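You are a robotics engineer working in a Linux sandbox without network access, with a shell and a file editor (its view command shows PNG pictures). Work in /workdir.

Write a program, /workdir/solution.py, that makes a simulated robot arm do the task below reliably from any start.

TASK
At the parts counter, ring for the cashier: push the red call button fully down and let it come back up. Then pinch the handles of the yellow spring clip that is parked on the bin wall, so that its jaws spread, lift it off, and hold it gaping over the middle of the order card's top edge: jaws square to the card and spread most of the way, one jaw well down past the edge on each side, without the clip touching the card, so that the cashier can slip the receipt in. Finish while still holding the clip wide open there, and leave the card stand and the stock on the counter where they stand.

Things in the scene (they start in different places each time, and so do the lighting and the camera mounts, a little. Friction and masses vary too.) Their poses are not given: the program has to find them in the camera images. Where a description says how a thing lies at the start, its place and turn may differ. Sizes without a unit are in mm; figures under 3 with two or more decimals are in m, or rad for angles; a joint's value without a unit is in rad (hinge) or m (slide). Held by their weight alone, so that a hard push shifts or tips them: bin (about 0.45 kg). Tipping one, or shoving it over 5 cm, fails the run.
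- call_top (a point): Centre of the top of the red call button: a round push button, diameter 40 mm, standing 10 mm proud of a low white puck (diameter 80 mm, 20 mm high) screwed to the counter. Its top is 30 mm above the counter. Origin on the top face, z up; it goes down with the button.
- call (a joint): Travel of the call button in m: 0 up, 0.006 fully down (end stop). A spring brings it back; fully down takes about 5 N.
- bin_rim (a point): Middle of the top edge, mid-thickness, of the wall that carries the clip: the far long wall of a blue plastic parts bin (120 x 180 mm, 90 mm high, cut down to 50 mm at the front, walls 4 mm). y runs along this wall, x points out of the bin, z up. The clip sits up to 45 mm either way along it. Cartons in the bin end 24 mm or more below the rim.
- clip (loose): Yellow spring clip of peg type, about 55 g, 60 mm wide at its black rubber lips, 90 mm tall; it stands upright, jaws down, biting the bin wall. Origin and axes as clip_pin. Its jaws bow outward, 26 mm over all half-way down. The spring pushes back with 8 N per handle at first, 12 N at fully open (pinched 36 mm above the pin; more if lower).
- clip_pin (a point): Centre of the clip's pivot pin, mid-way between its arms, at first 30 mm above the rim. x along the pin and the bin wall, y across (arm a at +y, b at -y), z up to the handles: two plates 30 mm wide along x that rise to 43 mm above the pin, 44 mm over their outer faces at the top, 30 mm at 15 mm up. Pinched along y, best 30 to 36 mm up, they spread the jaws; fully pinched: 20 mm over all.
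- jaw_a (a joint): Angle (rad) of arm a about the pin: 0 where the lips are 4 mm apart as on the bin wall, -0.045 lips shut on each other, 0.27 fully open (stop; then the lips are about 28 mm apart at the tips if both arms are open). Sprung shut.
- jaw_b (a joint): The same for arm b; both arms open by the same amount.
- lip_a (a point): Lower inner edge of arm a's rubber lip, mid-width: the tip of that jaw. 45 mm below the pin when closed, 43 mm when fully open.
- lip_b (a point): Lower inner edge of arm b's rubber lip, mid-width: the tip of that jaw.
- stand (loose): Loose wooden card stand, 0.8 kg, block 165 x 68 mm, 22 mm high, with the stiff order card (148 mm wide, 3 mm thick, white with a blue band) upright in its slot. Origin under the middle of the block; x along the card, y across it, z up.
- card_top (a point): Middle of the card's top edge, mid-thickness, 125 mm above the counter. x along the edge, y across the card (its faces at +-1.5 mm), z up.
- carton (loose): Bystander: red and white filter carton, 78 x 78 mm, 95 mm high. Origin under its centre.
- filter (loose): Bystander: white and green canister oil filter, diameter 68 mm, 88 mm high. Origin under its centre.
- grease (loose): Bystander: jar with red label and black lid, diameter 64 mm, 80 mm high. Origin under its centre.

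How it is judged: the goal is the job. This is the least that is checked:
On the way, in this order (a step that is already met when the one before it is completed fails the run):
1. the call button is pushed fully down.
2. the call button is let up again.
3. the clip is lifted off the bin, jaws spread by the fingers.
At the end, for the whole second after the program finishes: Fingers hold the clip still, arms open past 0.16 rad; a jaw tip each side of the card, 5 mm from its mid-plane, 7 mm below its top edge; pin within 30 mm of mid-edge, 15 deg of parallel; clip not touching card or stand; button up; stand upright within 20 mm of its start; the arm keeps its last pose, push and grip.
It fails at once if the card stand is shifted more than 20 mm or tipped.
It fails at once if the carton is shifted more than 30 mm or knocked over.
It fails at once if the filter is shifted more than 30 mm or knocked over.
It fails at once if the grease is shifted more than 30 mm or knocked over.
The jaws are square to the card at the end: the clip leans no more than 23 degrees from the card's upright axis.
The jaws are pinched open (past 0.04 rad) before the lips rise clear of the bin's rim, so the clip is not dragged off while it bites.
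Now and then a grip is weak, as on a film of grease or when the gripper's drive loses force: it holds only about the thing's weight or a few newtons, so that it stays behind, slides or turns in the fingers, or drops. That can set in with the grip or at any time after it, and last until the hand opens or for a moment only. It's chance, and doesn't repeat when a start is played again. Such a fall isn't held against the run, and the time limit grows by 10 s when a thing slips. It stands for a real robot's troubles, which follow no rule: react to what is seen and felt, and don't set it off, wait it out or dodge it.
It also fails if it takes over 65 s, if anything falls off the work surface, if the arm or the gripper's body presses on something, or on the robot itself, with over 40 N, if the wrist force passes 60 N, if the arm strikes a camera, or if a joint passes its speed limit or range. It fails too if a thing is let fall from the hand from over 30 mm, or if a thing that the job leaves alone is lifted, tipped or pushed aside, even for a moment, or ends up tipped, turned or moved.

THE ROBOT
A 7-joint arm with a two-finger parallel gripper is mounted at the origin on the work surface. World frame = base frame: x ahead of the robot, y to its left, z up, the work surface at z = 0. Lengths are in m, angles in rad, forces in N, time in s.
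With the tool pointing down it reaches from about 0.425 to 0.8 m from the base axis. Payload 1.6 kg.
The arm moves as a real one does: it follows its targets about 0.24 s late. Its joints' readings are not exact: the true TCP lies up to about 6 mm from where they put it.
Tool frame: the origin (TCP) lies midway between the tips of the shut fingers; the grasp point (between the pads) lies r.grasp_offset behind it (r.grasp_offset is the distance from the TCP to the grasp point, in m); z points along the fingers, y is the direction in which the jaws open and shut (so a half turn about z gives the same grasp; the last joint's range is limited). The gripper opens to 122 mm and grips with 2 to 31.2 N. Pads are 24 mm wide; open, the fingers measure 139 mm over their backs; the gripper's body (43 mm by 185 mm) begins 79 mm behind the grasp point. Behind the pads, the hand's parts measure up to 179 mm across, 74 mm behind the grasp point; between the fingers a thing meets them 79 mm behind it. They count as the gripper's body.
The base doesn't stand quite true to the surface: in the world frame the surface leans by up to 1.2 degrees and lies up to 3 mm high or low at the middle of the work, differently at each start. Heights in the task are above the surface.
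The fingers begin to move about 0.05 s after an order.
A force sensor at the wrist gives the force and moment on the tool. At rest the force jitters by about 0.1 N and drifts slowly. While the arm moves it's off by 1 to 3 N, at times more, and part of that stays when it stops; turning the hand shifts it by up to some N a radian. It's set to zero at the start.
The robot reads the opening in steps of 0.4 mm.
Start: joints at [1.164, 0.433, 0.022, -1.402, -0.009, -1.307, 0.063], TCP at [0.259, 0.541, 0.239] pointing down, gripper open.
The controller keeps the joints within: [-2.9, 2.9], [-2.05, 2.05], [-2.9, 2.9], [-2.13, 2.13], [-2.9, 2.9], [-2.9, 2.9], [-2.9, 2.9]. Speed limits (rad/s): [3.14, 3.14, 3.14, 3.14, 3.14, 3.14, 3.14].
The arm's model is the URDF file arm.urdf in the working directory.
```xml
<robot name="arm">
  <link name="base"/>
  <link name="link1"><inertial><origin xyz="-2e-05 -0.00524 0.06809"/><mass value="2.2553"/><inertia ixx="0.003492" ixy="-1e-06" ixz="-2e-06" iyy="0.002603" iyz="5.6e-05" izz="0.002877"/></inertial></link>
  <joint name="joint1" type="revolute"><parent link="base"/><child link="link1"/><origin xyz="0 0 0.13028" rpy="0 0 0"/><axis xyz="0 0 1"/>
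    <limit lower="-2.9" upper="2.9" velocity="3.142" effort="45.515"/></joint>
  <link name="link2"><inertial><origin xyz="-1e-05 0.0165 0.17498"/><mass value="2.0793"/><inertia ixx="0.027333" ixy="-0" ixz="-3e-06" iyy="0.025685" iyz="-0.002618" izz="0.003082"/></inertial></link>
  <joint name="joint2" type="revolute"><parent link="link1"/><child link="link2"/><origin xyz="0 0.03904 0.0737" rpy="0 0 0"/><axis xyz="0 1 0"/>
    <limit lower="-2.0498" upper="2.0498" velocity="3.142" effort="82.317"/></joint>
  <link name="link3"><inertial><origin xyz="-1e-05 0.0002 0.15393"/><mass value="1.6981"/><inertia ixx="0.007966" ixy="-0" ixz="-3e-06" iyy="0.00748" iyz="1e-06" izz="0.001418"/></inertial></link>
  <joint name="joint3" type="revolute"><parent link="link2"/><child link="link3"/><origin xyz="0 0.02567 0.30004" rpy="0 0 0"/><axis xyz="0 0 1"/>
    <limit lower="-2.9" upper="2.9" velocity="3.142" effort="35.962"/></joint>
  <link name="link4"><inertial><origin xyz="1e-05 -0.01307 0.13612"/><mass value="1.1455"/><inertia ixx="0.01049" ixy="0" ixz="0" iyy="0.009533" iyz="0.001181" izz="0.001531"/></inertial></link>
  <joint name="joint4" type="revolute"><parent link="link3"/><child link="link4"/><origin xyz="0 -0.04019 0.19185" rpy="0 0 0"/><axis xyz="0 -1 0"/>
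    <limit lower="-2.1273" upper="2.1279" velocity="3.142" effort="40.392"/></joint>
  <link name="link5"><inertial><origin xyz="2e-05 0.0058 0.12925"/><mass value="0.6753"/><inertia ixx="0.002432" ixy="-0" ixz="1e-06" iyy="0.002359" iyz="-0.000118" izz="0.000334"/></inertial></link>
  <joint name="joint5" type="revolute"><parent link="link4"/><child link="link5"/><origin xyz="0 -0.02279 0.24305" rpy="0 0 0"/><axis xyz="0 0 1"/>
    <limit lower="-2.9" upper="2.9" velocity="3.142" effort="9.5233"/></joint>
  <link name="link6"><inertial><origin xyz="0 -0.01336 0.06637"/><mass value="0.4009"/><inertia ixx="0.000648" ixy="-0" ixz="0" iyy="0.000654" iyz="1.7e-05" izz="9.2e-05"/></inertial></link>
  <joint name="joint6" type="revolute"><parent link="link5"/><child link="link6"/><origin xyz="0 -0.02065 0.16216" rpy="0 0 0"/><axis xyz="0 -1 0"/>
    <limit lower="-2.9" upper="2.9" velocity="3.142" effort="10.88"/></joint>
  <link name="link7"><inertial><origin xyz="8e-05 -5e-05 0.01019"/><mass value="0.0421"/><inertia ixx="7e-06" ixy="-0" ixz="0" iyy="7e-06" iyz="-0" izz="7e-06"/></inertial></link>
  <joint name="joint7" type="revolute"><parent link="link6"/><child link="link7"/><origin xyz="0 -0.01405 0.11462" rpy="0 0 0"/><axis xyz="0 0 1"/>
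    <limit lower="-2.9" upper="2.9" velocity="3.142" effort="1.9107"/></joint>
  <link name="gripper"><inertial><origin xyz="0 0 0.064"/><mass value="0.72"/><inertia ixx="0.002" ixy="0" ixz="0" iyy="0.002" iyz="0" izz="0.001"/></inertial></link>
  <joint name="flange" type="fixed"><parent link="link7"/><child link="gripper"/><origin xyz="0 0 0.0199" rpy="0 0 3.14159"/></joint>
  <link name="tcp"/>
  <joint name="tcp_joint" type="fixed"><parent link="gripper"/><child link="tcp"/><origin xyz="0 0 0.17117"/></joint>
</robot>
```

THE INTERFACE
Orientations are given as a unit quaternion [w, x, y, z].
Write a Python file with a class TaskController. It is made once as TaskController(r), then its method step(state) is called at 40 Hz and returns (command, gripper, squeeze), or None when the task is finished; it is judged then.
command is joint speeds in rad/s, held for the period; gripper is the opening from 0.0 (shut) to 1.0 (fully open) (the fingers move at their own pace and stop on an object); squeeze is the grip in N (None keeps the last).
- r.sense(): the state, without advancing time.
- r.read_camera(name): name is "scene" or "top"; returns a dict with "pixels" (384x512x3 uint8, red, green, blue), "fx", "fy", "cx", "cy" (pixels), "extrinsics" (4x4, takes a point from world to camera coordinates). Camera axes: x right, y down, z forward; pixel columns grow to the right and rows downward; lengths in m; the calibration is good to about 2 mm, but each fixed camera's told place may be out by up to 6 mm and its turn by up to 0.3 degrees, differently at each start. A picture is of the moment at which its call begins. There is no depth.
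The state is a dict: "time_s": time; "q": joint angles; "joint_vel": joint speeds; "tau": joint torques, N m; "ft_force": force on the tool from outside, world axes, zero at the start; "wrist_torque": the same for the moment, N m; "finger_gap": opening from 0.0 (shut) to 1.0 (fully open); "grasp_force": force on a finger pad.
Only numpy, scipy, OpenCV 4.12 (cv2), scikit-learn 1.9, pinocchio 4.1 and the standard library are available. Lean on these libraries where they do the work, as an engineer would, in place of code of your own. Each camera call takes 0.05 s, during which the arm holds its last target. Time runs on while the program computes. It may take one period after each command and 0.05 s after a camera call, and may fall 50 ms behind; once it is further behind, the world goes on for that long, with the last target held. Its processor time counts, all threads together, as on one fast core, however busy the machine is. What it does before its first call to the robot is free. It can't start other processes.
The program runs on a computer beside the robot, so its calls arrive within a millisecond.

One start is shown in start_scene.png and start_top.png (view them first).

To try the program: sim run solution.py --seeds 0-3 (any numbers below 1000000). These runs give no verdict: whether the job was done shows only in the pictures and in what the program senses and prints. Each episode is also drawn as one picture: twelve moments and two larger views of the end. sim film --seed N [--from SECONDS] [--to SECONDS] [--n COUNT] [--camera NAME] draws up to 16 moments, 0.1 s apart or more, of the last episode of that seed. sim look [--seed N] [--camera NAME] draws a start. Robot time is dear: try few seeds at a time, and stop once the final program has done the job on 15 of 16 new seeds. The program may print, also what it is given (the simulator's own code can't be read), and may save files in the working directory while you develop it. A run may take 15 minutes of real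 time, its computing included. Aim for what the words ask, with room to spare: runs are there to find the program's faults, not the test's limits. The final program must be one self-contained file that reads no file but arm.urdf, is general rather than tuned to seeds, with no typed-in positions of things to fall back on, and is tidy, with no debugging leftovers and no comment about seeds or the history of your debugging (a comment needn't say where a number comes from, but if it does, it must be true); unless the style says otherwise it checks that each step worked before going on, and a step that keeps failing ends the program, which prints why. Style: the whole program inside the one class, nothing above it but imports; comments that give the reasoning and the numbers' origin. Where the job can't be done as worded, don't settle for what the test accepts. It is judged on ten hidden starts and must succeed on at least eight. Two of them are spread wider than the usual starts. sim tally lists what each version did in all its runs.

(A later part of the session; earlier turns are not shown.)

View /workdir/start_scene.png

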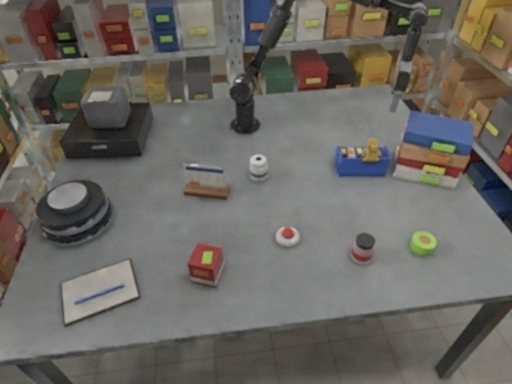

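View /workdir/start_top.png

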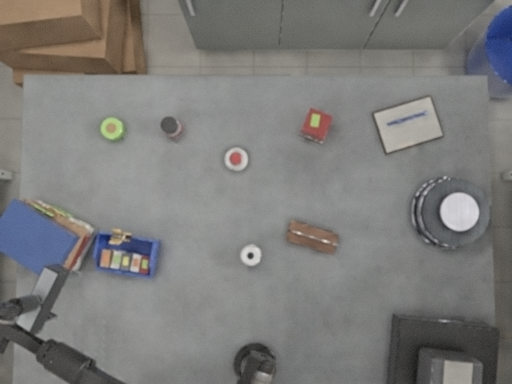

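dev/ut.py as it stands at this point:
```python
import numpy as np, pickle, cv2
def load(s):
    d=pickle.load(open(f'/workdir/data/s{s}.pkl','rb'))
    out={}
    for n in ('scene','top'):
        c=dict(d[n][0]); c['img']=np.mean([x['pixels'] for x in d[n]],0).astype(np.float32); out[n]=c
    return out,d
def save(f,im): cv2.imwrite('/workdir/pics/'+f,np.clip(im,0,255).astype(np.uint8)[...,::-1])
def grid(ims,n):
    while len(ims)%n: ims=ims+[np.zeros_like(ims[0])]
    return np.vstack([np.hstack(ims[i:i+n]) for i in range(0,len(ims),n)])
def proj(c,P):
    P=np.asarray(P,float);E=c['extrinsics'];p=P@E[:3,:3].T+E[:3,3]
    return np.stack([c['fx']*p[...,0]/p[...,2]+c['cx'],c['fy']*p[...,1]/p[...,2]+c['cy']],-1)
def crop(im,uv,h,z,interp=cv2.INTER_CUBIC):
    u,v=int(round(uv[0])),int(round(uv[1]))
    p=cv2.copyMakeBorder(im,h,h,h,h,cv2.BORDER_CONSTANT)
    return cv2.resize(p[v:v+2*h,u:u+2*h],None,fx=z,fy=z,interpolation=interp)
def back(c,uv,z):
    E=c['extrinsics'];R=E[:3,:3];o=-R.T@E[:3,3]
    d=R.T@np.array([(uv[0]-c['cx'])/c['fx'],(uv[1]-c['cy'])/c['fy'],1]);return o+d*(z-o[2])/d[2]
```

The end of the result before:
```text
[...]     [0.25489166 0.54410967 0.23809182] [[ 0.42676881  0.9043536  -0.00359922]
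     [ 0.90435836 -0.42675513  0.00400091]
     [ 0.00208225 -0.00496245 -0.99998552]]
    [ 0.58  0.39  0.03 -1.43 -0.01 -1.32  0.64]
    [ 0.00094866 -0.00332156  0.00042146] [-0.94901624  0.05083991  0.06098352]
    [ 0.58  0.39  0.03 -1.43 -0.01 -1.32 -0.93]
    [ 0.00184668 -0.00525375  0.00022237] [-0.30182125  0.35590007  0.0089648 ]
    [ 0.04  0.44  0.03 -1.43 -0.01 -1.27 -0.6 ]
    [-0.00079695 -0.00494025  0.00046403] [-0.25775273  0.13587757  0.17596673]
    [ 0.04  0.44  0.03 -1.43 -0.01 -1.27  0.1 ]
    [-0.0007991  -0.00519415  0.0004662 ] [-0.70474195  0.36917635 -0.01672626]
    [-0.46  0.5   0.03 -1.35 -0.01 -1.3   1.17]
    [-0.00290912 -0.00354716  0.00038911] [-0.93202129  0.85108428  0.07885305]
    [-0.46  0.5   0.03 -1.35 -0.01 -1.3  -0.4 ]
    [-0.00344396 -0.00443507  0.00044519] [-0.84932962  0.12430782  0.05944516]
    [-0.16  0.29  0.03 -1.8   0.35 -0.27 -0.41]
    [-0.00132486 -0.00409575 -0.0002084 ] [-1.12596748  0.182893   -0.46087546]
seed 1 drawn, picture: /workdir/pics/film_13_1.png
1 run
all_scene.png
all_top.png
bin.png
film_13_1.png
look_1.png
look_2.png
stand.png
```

```bash
cd /workdir/dev; cat >> ut.py <<'E'
import pinocchio as pin
M=pin.buildModelFromUrdf('/workdir/arm.urdf');Dd=M.createData()
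def fk(q):
    pin.framesForwardKinematics(M,Dd,q); T=Dd.oMf[M.getFrameId('tcp')]; return T.translation.copy(),T.rotation.copy()
E
python - <<'E'
from ut import *
np.set_printoptions(precision=4,suppress=True,linewidth=150)
sh,log=pickle.load(open('../data/explore.pkl','rb'))
for n in ('top','scene'):
  ims=[]
  for s in sh[1:]:
    p,R=fk(s['st']['q']);c=s[n];uv=proj(c,p-R[:,2]*.08).round()
    im=crop(c['pixels'],uv,48,4)
    for k in (0,.09,.171):
        w=(proj(c,p-R[:,2]*k)-uv+48+.5)*4; cv2.circle(im,tuple(w.astype(int)),2,(255,0,0),-1)
    ims.append(im)
  save(f'g_{n}.png',grid(ims,5))
for st,q,g in log[50:170:3]: print(round(st['time_s'],3),(st['q']-q),round(st['finger_gap'],3),g,st['ft_force'])
E
```

View /workdir/pics/g_top.png

View /workdir/pics/g_scene.png

View /workdir/pics/film_13_1.png

```text
1.35 [ 0.1155  0.0081 -0.0045  0.0137 -0.0026  0.0008 -0.1188] 1.0 1.0 [-0.6045  0.1953  0.7314]
1.425 [ 0.1044  0.0073 -0.0047  0.0131 -0.0027  0.0005 -0.1086] 1.0 1.0 [ 2.1237  1.0658 -0.9702]
1.5 [ 0.0895  0.0064 -0.0048  0.0124 -0.0028  0.0003 -0.0959] 1.0 1.0 [-0.6677  0.0759 -0.3369]
1.575 [ 0.0708  0.0053 -0.0048  0.0116 -0.0029 -0.0001 -0.0813] 1.0 1.0 [-1.      1.4412 -1.3654]
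1.65 [ 0.0517  0.0043 -0.008   0.0108 -0.0041 -0.0003 -0.065 ] 1.0 1.0 [-0.9378  1.3364 -0.5364]
1.725 [ 0.035   0.0029 -0.0101  0.0099 -0.004  -0.0041 -0.0467] 1.0 1.0 [-1.3605 -0.625  -0.0195]
1.8 [ 0.0209  0.0016 -0.0095  0.0078 -0.0036 -0.0071 -0.0313] 1.0 1.0 [-1.3307  0.5787  0.7595]
1.875 [ 0.0101  0.001  -0.0064  0.0056 -0.0038 -0.0068 -0.0196] 1.0 1.0 [-0.5301  0.012   0.8151]
1.95 [ 0.0046  0.0006 -0.0056  0.0038 -0.0032 -0.0056 -0.0114] 1.0 1.0 [-0.1732  0.5754 -0.263 ]
2.025 [ 0.0007  0.0002 -0.0053  0.0025 -0.0032 -0.0049 -0.0062] 1.0 1.0 [-0.9286  0.2312 -0.1228]
2.1 [-0.0012  0.0001 -0.0049  0.0017 -0.0034 -0.0043 -0.0034] 1.0 1.0 [-0.73    0.118  -0.0439]
2.175 [-0.0015  0.     -0.0043  0.0012 -0.0033 -0.0038 -0.0018] 1.0 1.0 [-0.6498  0.4533 -0.1712]
2.25 [-0.001  -0.     -0.004   0.0008 -0.0033 -0.0036 -0.001 ] 1.0 1.0 [-0.5246  0.2346 -0.2687]
2.325 [ 0.0003 -0.0001 -0.0039  0.0006 -0.0032 -0.0033 -0.0005] 1.0 1.0 [-0.7952  0.2183 -0.0039]
2.4 [ 0.0021 -0.0001 -0.0038  0.0005 -0.0033 -0.0032 -0.0003] 1.0 1.0 [-0.7245  0.064   0.2783]
2.475 [ 0.0044 -0.0001 -0.0036  0.0004 -0.0033 -0.0031 -0.0002] 1.0 1.0 [-0.7582  0.0771 -0.263 ]
2.55 [ 0.0036 -0.0001 -0.0029  0.0004 -0.0029 -0.0028 -0.0009] 1.0 1.0 [-1.0285  0.6949 -0.3489]
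2.625 [ 0.0006 -0.0002 -0.0033  0.0004 -0.0032 -0.0029 -0.0007] 1.0 1.0 [-0.8061  0.543   0.1672]
2.7 [-0.0011 -0.0001 -0.0032  0.0003 -0.0032 -0.003  -0.0007] 1.0 1.0 [-0.949   0.0508  0.061 ]
2.875 [-0.0029 -0.0001 -0.0032  0.0003 -0.0032 -0.003  -0.0007] 0.988 0.0 [-1.0279  0.4801 -0.2024]
2.95 [-0.0035 -0.0002 -0.0032  0.0004 -0.0033 -0.0027 -0.0007] 0.9 0.0 [-1.0783  0.209  -0.1077]
3.025 [-0.0038 -0.0001 -0.0031  0.0004 -0.0032 -0.0027 -0.0007] 0.787 0.0 [-0.933   0.1512 -0.0099]
3.1 [-0.004  -0.0002 -0.0032  0.0004 -0.0032 -0.0027 -0.0007] 0.669 0.0 [-1.1128  0.3168  0.0206]
3.175 [-0.004  -0.0001 -0.0032  0.0004 -0.0032 -0.0027 -0.0007] 0.547 0.0 [-0.964   0.3207 -0.0591]
3.25 [-0.0041 -0.0001 -0.0032  0.0004 -0.0032 -0.0027 -0.0007] 0.428 0.0 [-0.8181  0.4494 -0.1564]
3.325 [-0.0041 -0.0001 -0.0032  0.0004 -0.0032 -0.0027 -0.0007] 0.306 0.0 [-1.0119  0.3733 -0.0022]
3.4 [-0.0041 -0.0001 -0.0032  0.0004 -0.0032 -0.0027 -0.0008] 0.184 0.0 [-0.9869  0.346   0.121 ]
3.475 [-0.0041 -0.0002 -0.0032  0.0004 -0.0032 -0.0027 -0.0007] 0.066 0.0 [-0.8665  0.321  -0.036 ]
3.55 [-0.0041 -0.0001 -0.0032  0.0004 -0.0032 -0.0027 -0.0007] 0.012 0.0 [-0.8862  0.4711 -0.0501]
3.625 [-0.0041 -0.0002 -0.0032  0.0004 -0.0032 -0.0027 -0.0008] 0.003 0.0 [-0.9147  0.3464 -0.0875]
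3.7 [-0.0041 -0.0001 -0.0032  0.0004 -0.0032 -0.0027 -0.0007] 0.003 0.0 [-0.946   0.315  -0.1429]
3.775 [-0.0041 -0.0002 -0.0032  0.0004 -0.0032 -0.0027 -0.0008] 0.003 0.0 [-0.909   0.3919 -0.042 ]
3.85 [-0.0041 -0.0001 -0.0032  0.0004 -0.0032 -0.0027 -0.0008] 0.003 0.0 [-0.905   0.4994 -0.1702]
3.925 [-0.0041 -0.0002 -0.0032  0.     -0.0032 -0.0028 -0.0008] 0.003 0.0 [-1.2376  0.2734 -0.2925]
4.0 [-0.0041 -0.0001 -0.0032 -0.0003 -0.0032 -0.0027 -0.0007] 0.003 0.0 [-0.9126  0.4875 -0.1801]
4.175 [-0.0041 -0.0002 -0.0031 -0.0002 -0.0032 -0.0027  0.0003] 0.003 0.0 [-0.8099  0.4284 -0.0882]
4.25 [-0.0041 -0.0001 -0.0031 -0.0003 -0.0032 -0.0027  0.0072] 0.003 0.0 [-0.8785  0.3191 -0.2202]
4.325 [-0.0041 -0.0002 -0.0032 -0.0003 -0.0032 -0.0027  0.0244] 0.003 0.0 [-0.9197  0.3898 -0.1274]
4.4 [-0.0041 -0.0001 -0.0032 -0.0003 -0.0032 -0.0027  0.0488] 0.003 0.0 [-1.0823  0.445   0.1346]
4.475 [-0.0041 -0.0002 -0.0032 -0.0003 -0.0032 -0.0027  0.0811] 0.003 0.0 [-0.8941  0.1973  0.0209]
```

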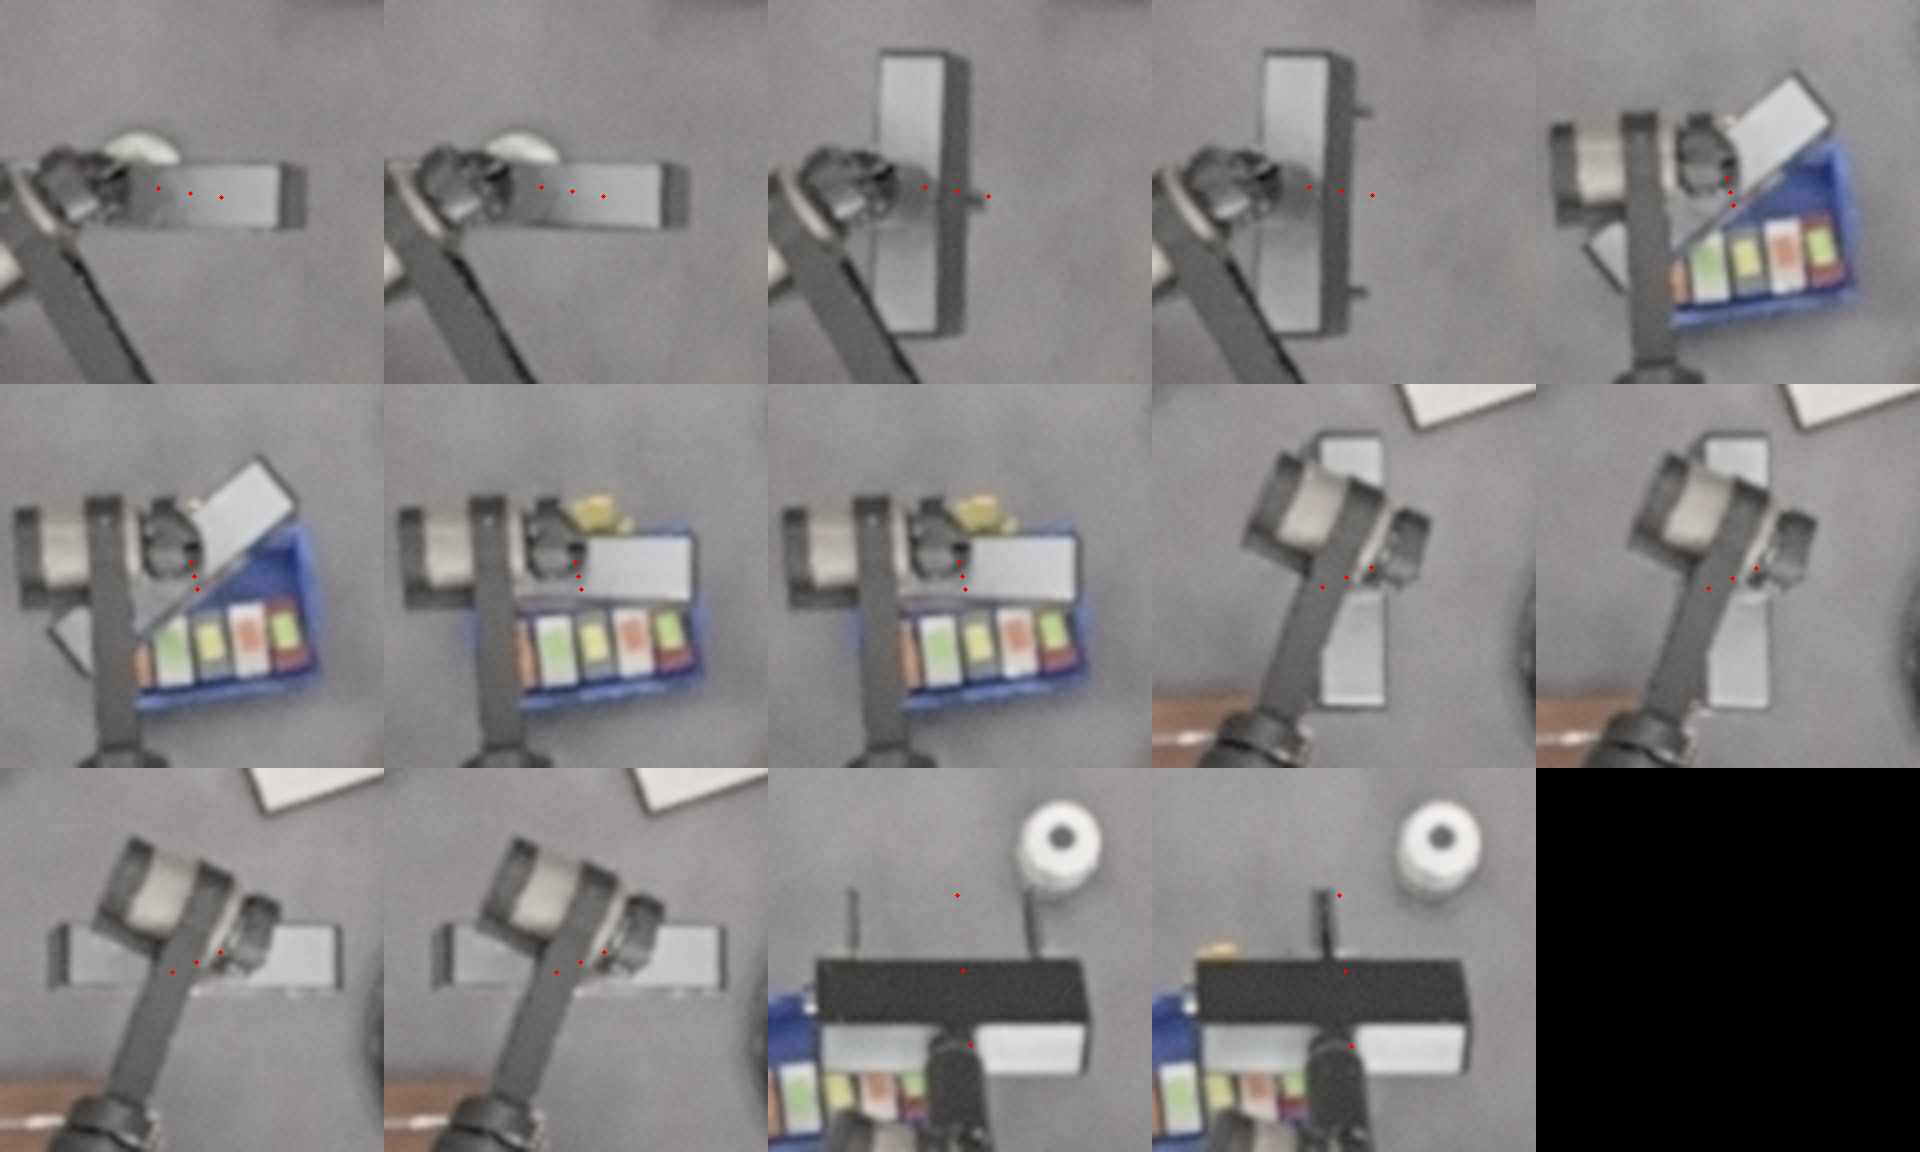

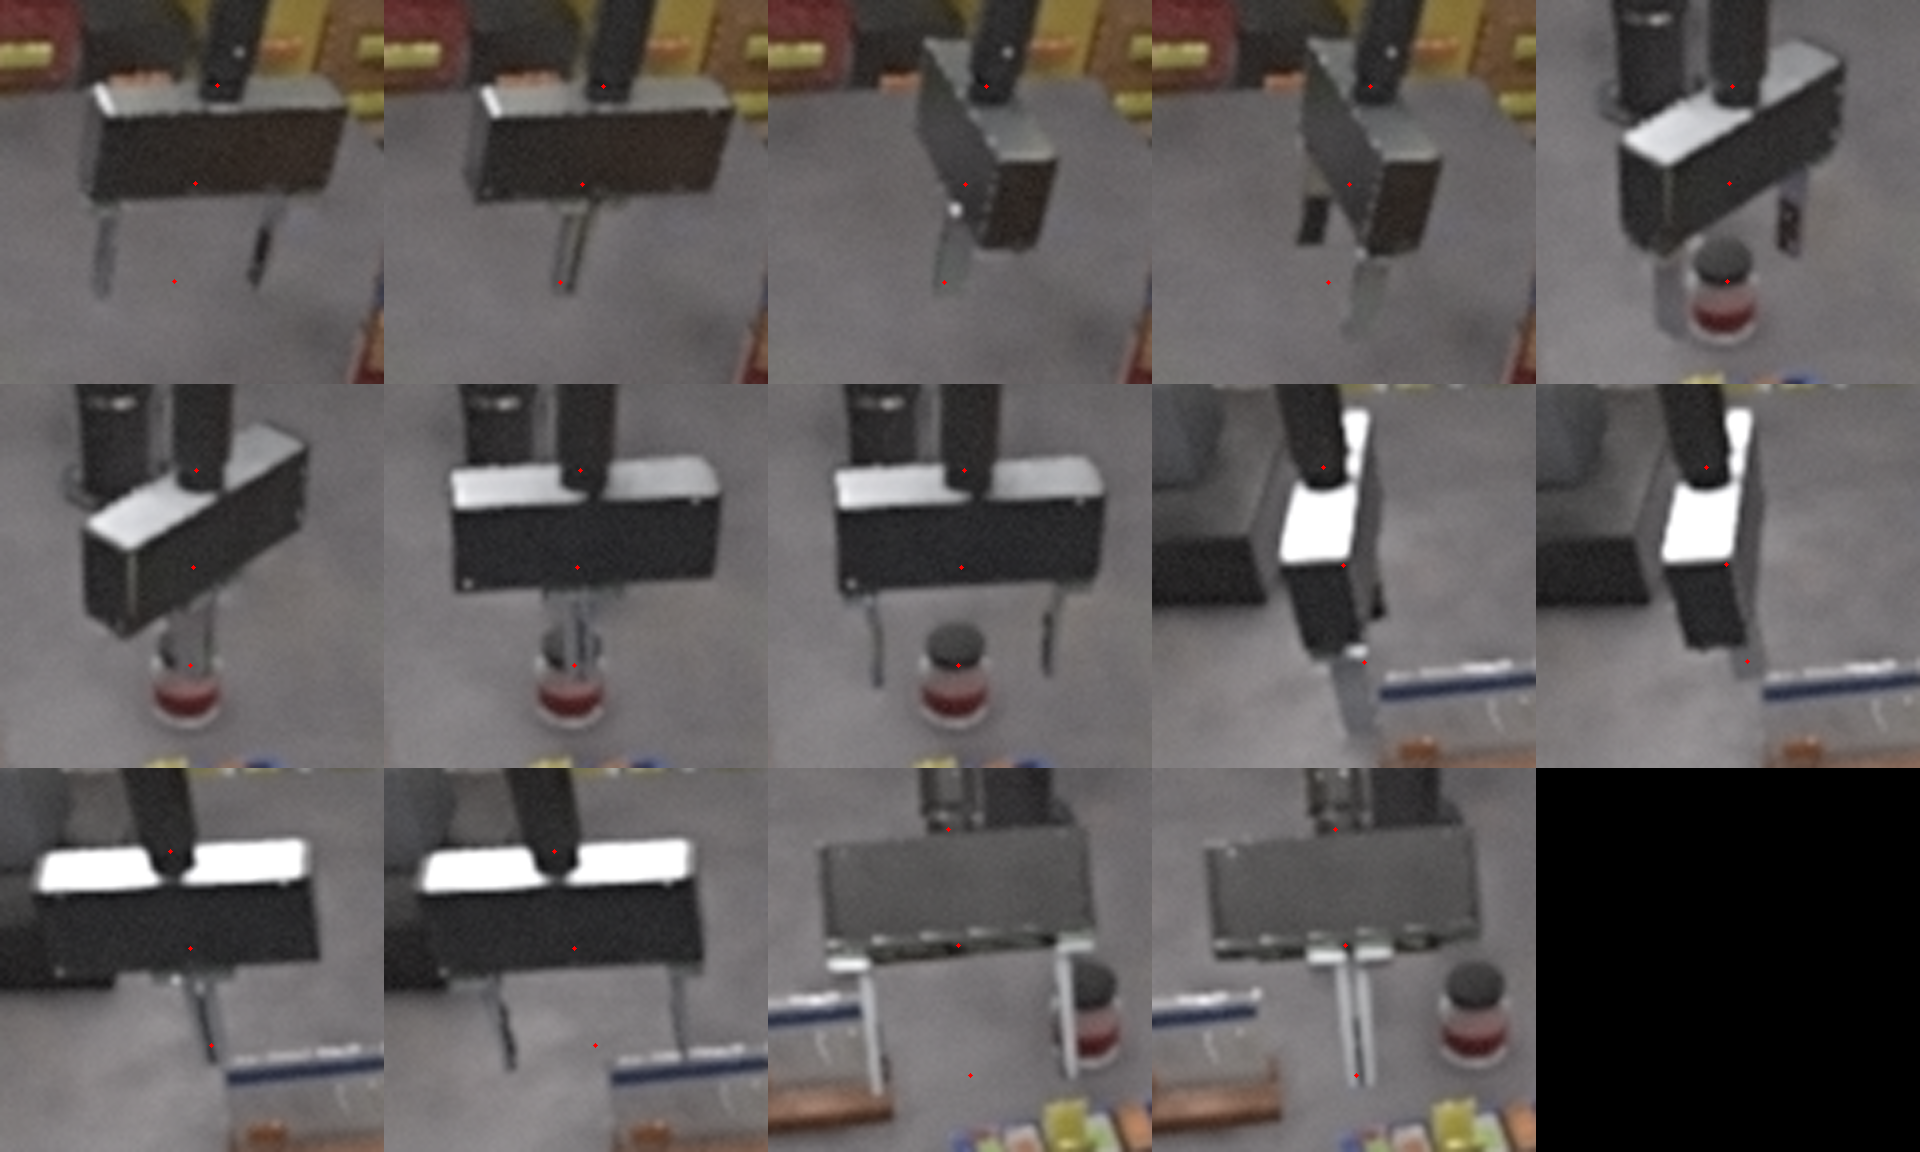

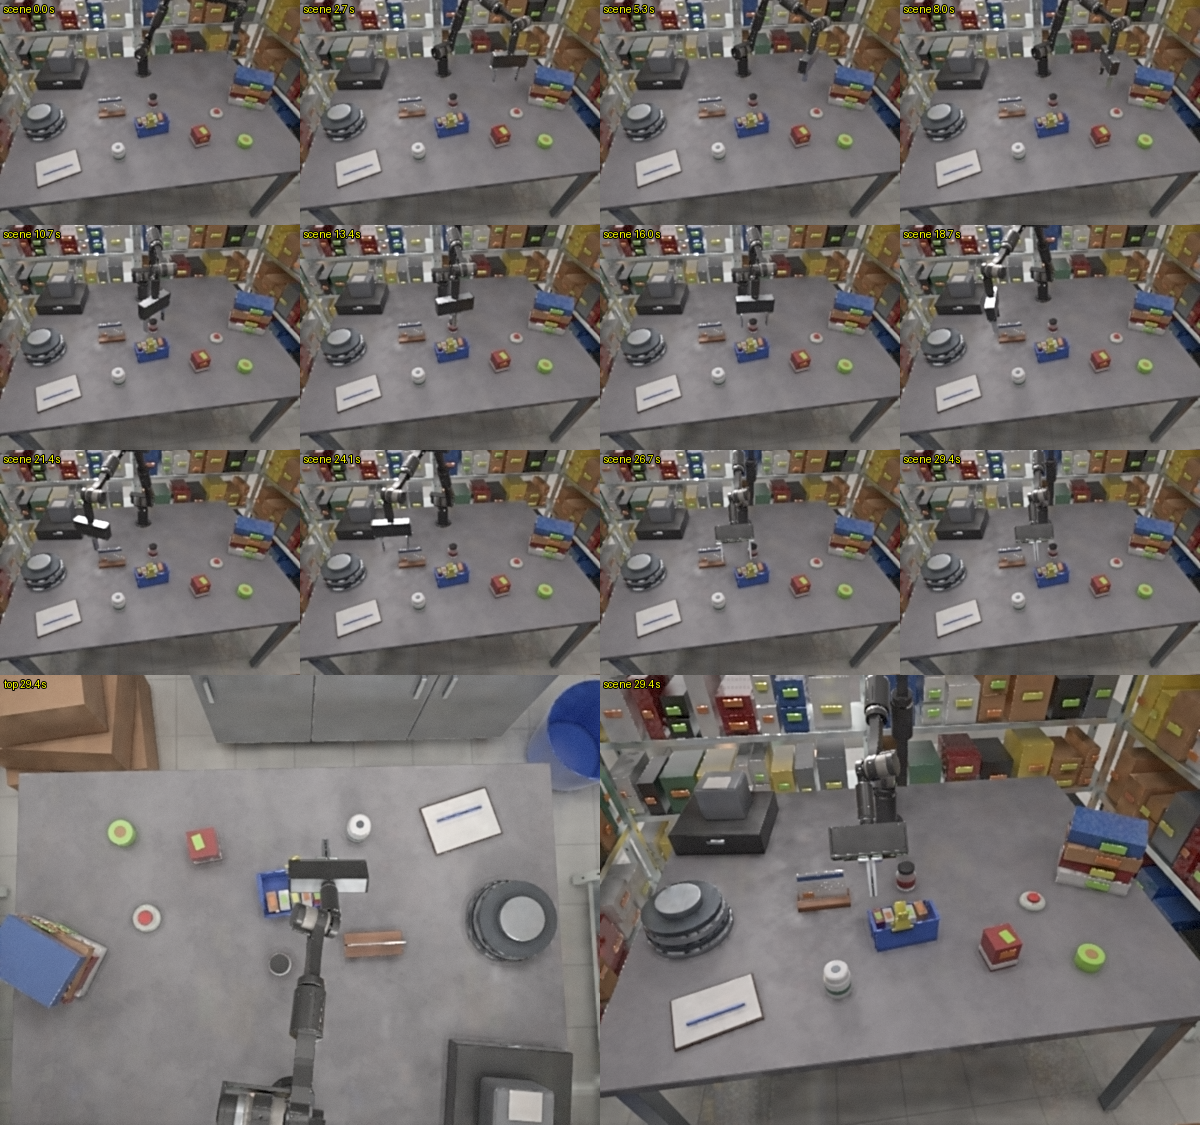

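```bash
cd /workdir/dev; python - <<'E'
from ut import *
np.set_printoptions(precision=4,suppress=True,linewidth=150)
sh,log=pickle.load(open('../data/explore.pkl','rb'))
T=np.array([l[0]['time_s'] for l in log])
for s in sh:
    i=np.argmin(abs(T-s['st']['time_s']));print(T[i].round(2),log[i][0]['q']-log[i][1])
for l in log[:40:3]: print(l[0]['time_s'],l[0]['q']-l[1],l[0]['ft_force'])
# arm overlay
ims=[]
for s in [sh[i] for i in (1,3,5,9,11,13)]:
  for n in ('top','scene'):
    p,R=fk(s['st']['q']);c=s[n];uv=proj(c,p-R[:,2]*.2).round()
    im=crop(c['pixels'],uv,64,3)
    for j in (5,6,7):
        X=Dd.oMi[j]; w=(proj(c,X.translation)-uv+64+.5)*3; cv2.circle(im,tuple(w.astype(int)),3,(255,0,0),-1)
    X=Dd.oMi[6]
    for k,col in ((.03,(0,255,0)),(-.03,(0,0,255)),(.06,(0,255,0)),(.09,(0,255,0))):
        w=(proj(c,X.translation+X.rotation[:,1]*k)-uv+64+.5)*3; cv2.circle(im,tuple(w.astype(int)),2,col,-1)
    ims.append(im)
save('t.png',grid(ims,4))
c,_=load(0); c2,_=load(10); c3,_=load(8);c4,_=load(6)
save('t2.png',grid([crop(c['scene']['img'],(263,214),32,10),crop(c2['scene']['img'],(224,196),32,10),crop(c3['scene']['img'],(385,170),24,40/3)[:640,:640],crop(c4['scene']['img'],(196,182),20,16)],2))
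E
```

View /workdir/pics/t.png

View /workdir/pics/t2.png

```text
0.0 [0. 0. 0. 0. 0. 0. 0.]
2.7 [-0.0011 -0.0001 -0.0032  0.0003 -0.0032 -0.003  -0.0007]
4.0 [-0.0041 -0.0001 -0.0032 -0.0003 -0.0032 -0.0027 -0.0007]
6.7 [-0.0041 -0.0002 -0.0039 -0.0003 -0.0032 -0.0027 -0.0007]
8.0 [-0.0041 -0.0002 -0.004  -0.0003 -0.0035 -0.0027 -0.0005]
10.7 [-0.0032 -0.0001 -0.0037  0.0004 -0.0034 -0.0027 -0.0003]
12.0 [-0.0036 -0.0001 -0.0037  0.0004 -0.0034 -0.0027 -0.0003]
14.7 [-0.0037 -0.0001 -0.0037  0.0004 -0.0034 -0.0027 -0.0003]
16.0 [-0.0036 -0.0001 -0.0037  0.0004 -0.0033 -0.0027 -0.0003]
18.7 [-0.0029 -0.0001 -0.0031  0.0002 -0.0032 -0.0027  0.0001]
20.0 [-0.0038 -0.0001 -0.0039  0.0003 -0.0035 -0.003   0.    ]
22.7 [-0.0038 -0.0001 -0.0039  0.0002 -0.0034 -0.0027 -0.0009]
24.0 [-0.0038 -0.0001 -0.0039  0.0002 -0.0034 -0.0025 -0.0005]
26.7 [-0.0021 -0.0001 -0.0042  0.0003 -0.0034 -0.0029 -0.0003]
28.0 [-0.0039 -0.0001 -0.0038  0.0003 -0.0031 -0.0027 -0.0005]
0.0 [0. 0. 0. 0. 0. 0. 0.] [0. 0. 0.]
0.175 [ 0.001  -0.0001  0.0002  0.0002  0.0003 -0.     -0.0003] [-0.1916  0.6443  0.2718]
0.25 [ 0.0034  0.0001  0.0001  0.0003  0.0001 -0.     -0.0028] [-0.0085  0.1834 -0.395 ]
0.325 [ 0.0103  0.0005  0.0004  0.0007  0.0005  0.0001 -0.0093] [-0.367   0.481  -0.0062]
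0.4 [ 0.0199  0.0011  0.0005  0.0013 -0.     -0.0001 -0.0186] [-0.2944  0.281   0.3697]
0.475 [ 0.0316  0.002   0.0005  0.0022 -0.0008 -0.0005 -0.0304] [-0.2507  0.9543  0.3482]
0.55 [ 0.0454  0.003   0.0002  0.0034 -0.0011 -0.0007 -0.0444] [-0.3128  1.4997  0.5376]
0.625 [ 0.0602  0.0041 -0.0008  0.0049 -0.0016 -0.0007 -0.0596] [-0.9938  1.2715 -0.3396]
0.7 [ 0.075   0.0052 -0.0018  0.0067 -0.0019 -0.0006 -0.0751] [-0.2517  0.3083 -1.3251]
0.775 [ 0.0894  0.0062 -0.0024  0.0087 -0.002  -0.0004 -0.09  ] [-0.5219  1.1035 -1.8488]
0.85 [ 0.1025  0.0071 -0.0027  0.0109 -0.0019 -0.0001 -0.1035] [-1.4077 -0.0868 -0.7291]
0.925 [ 0.1137  0.0079 -0.0028  0.0131 -0.0019  0.0004 -0.1147] [-1.6847  0.5468 -1.1323]
1.0 [ 0.122   0.0084 -0.003   0.0138 -0.0019  0.0009 -0.1232] [-0.4939 -0.1334  1.267 ]
1.075 [ 0.1271  0.0089 -0.0033  0.0142 -0.002   0.001  -0.1286] [-1.9801  1.0843  0.651 ]
```

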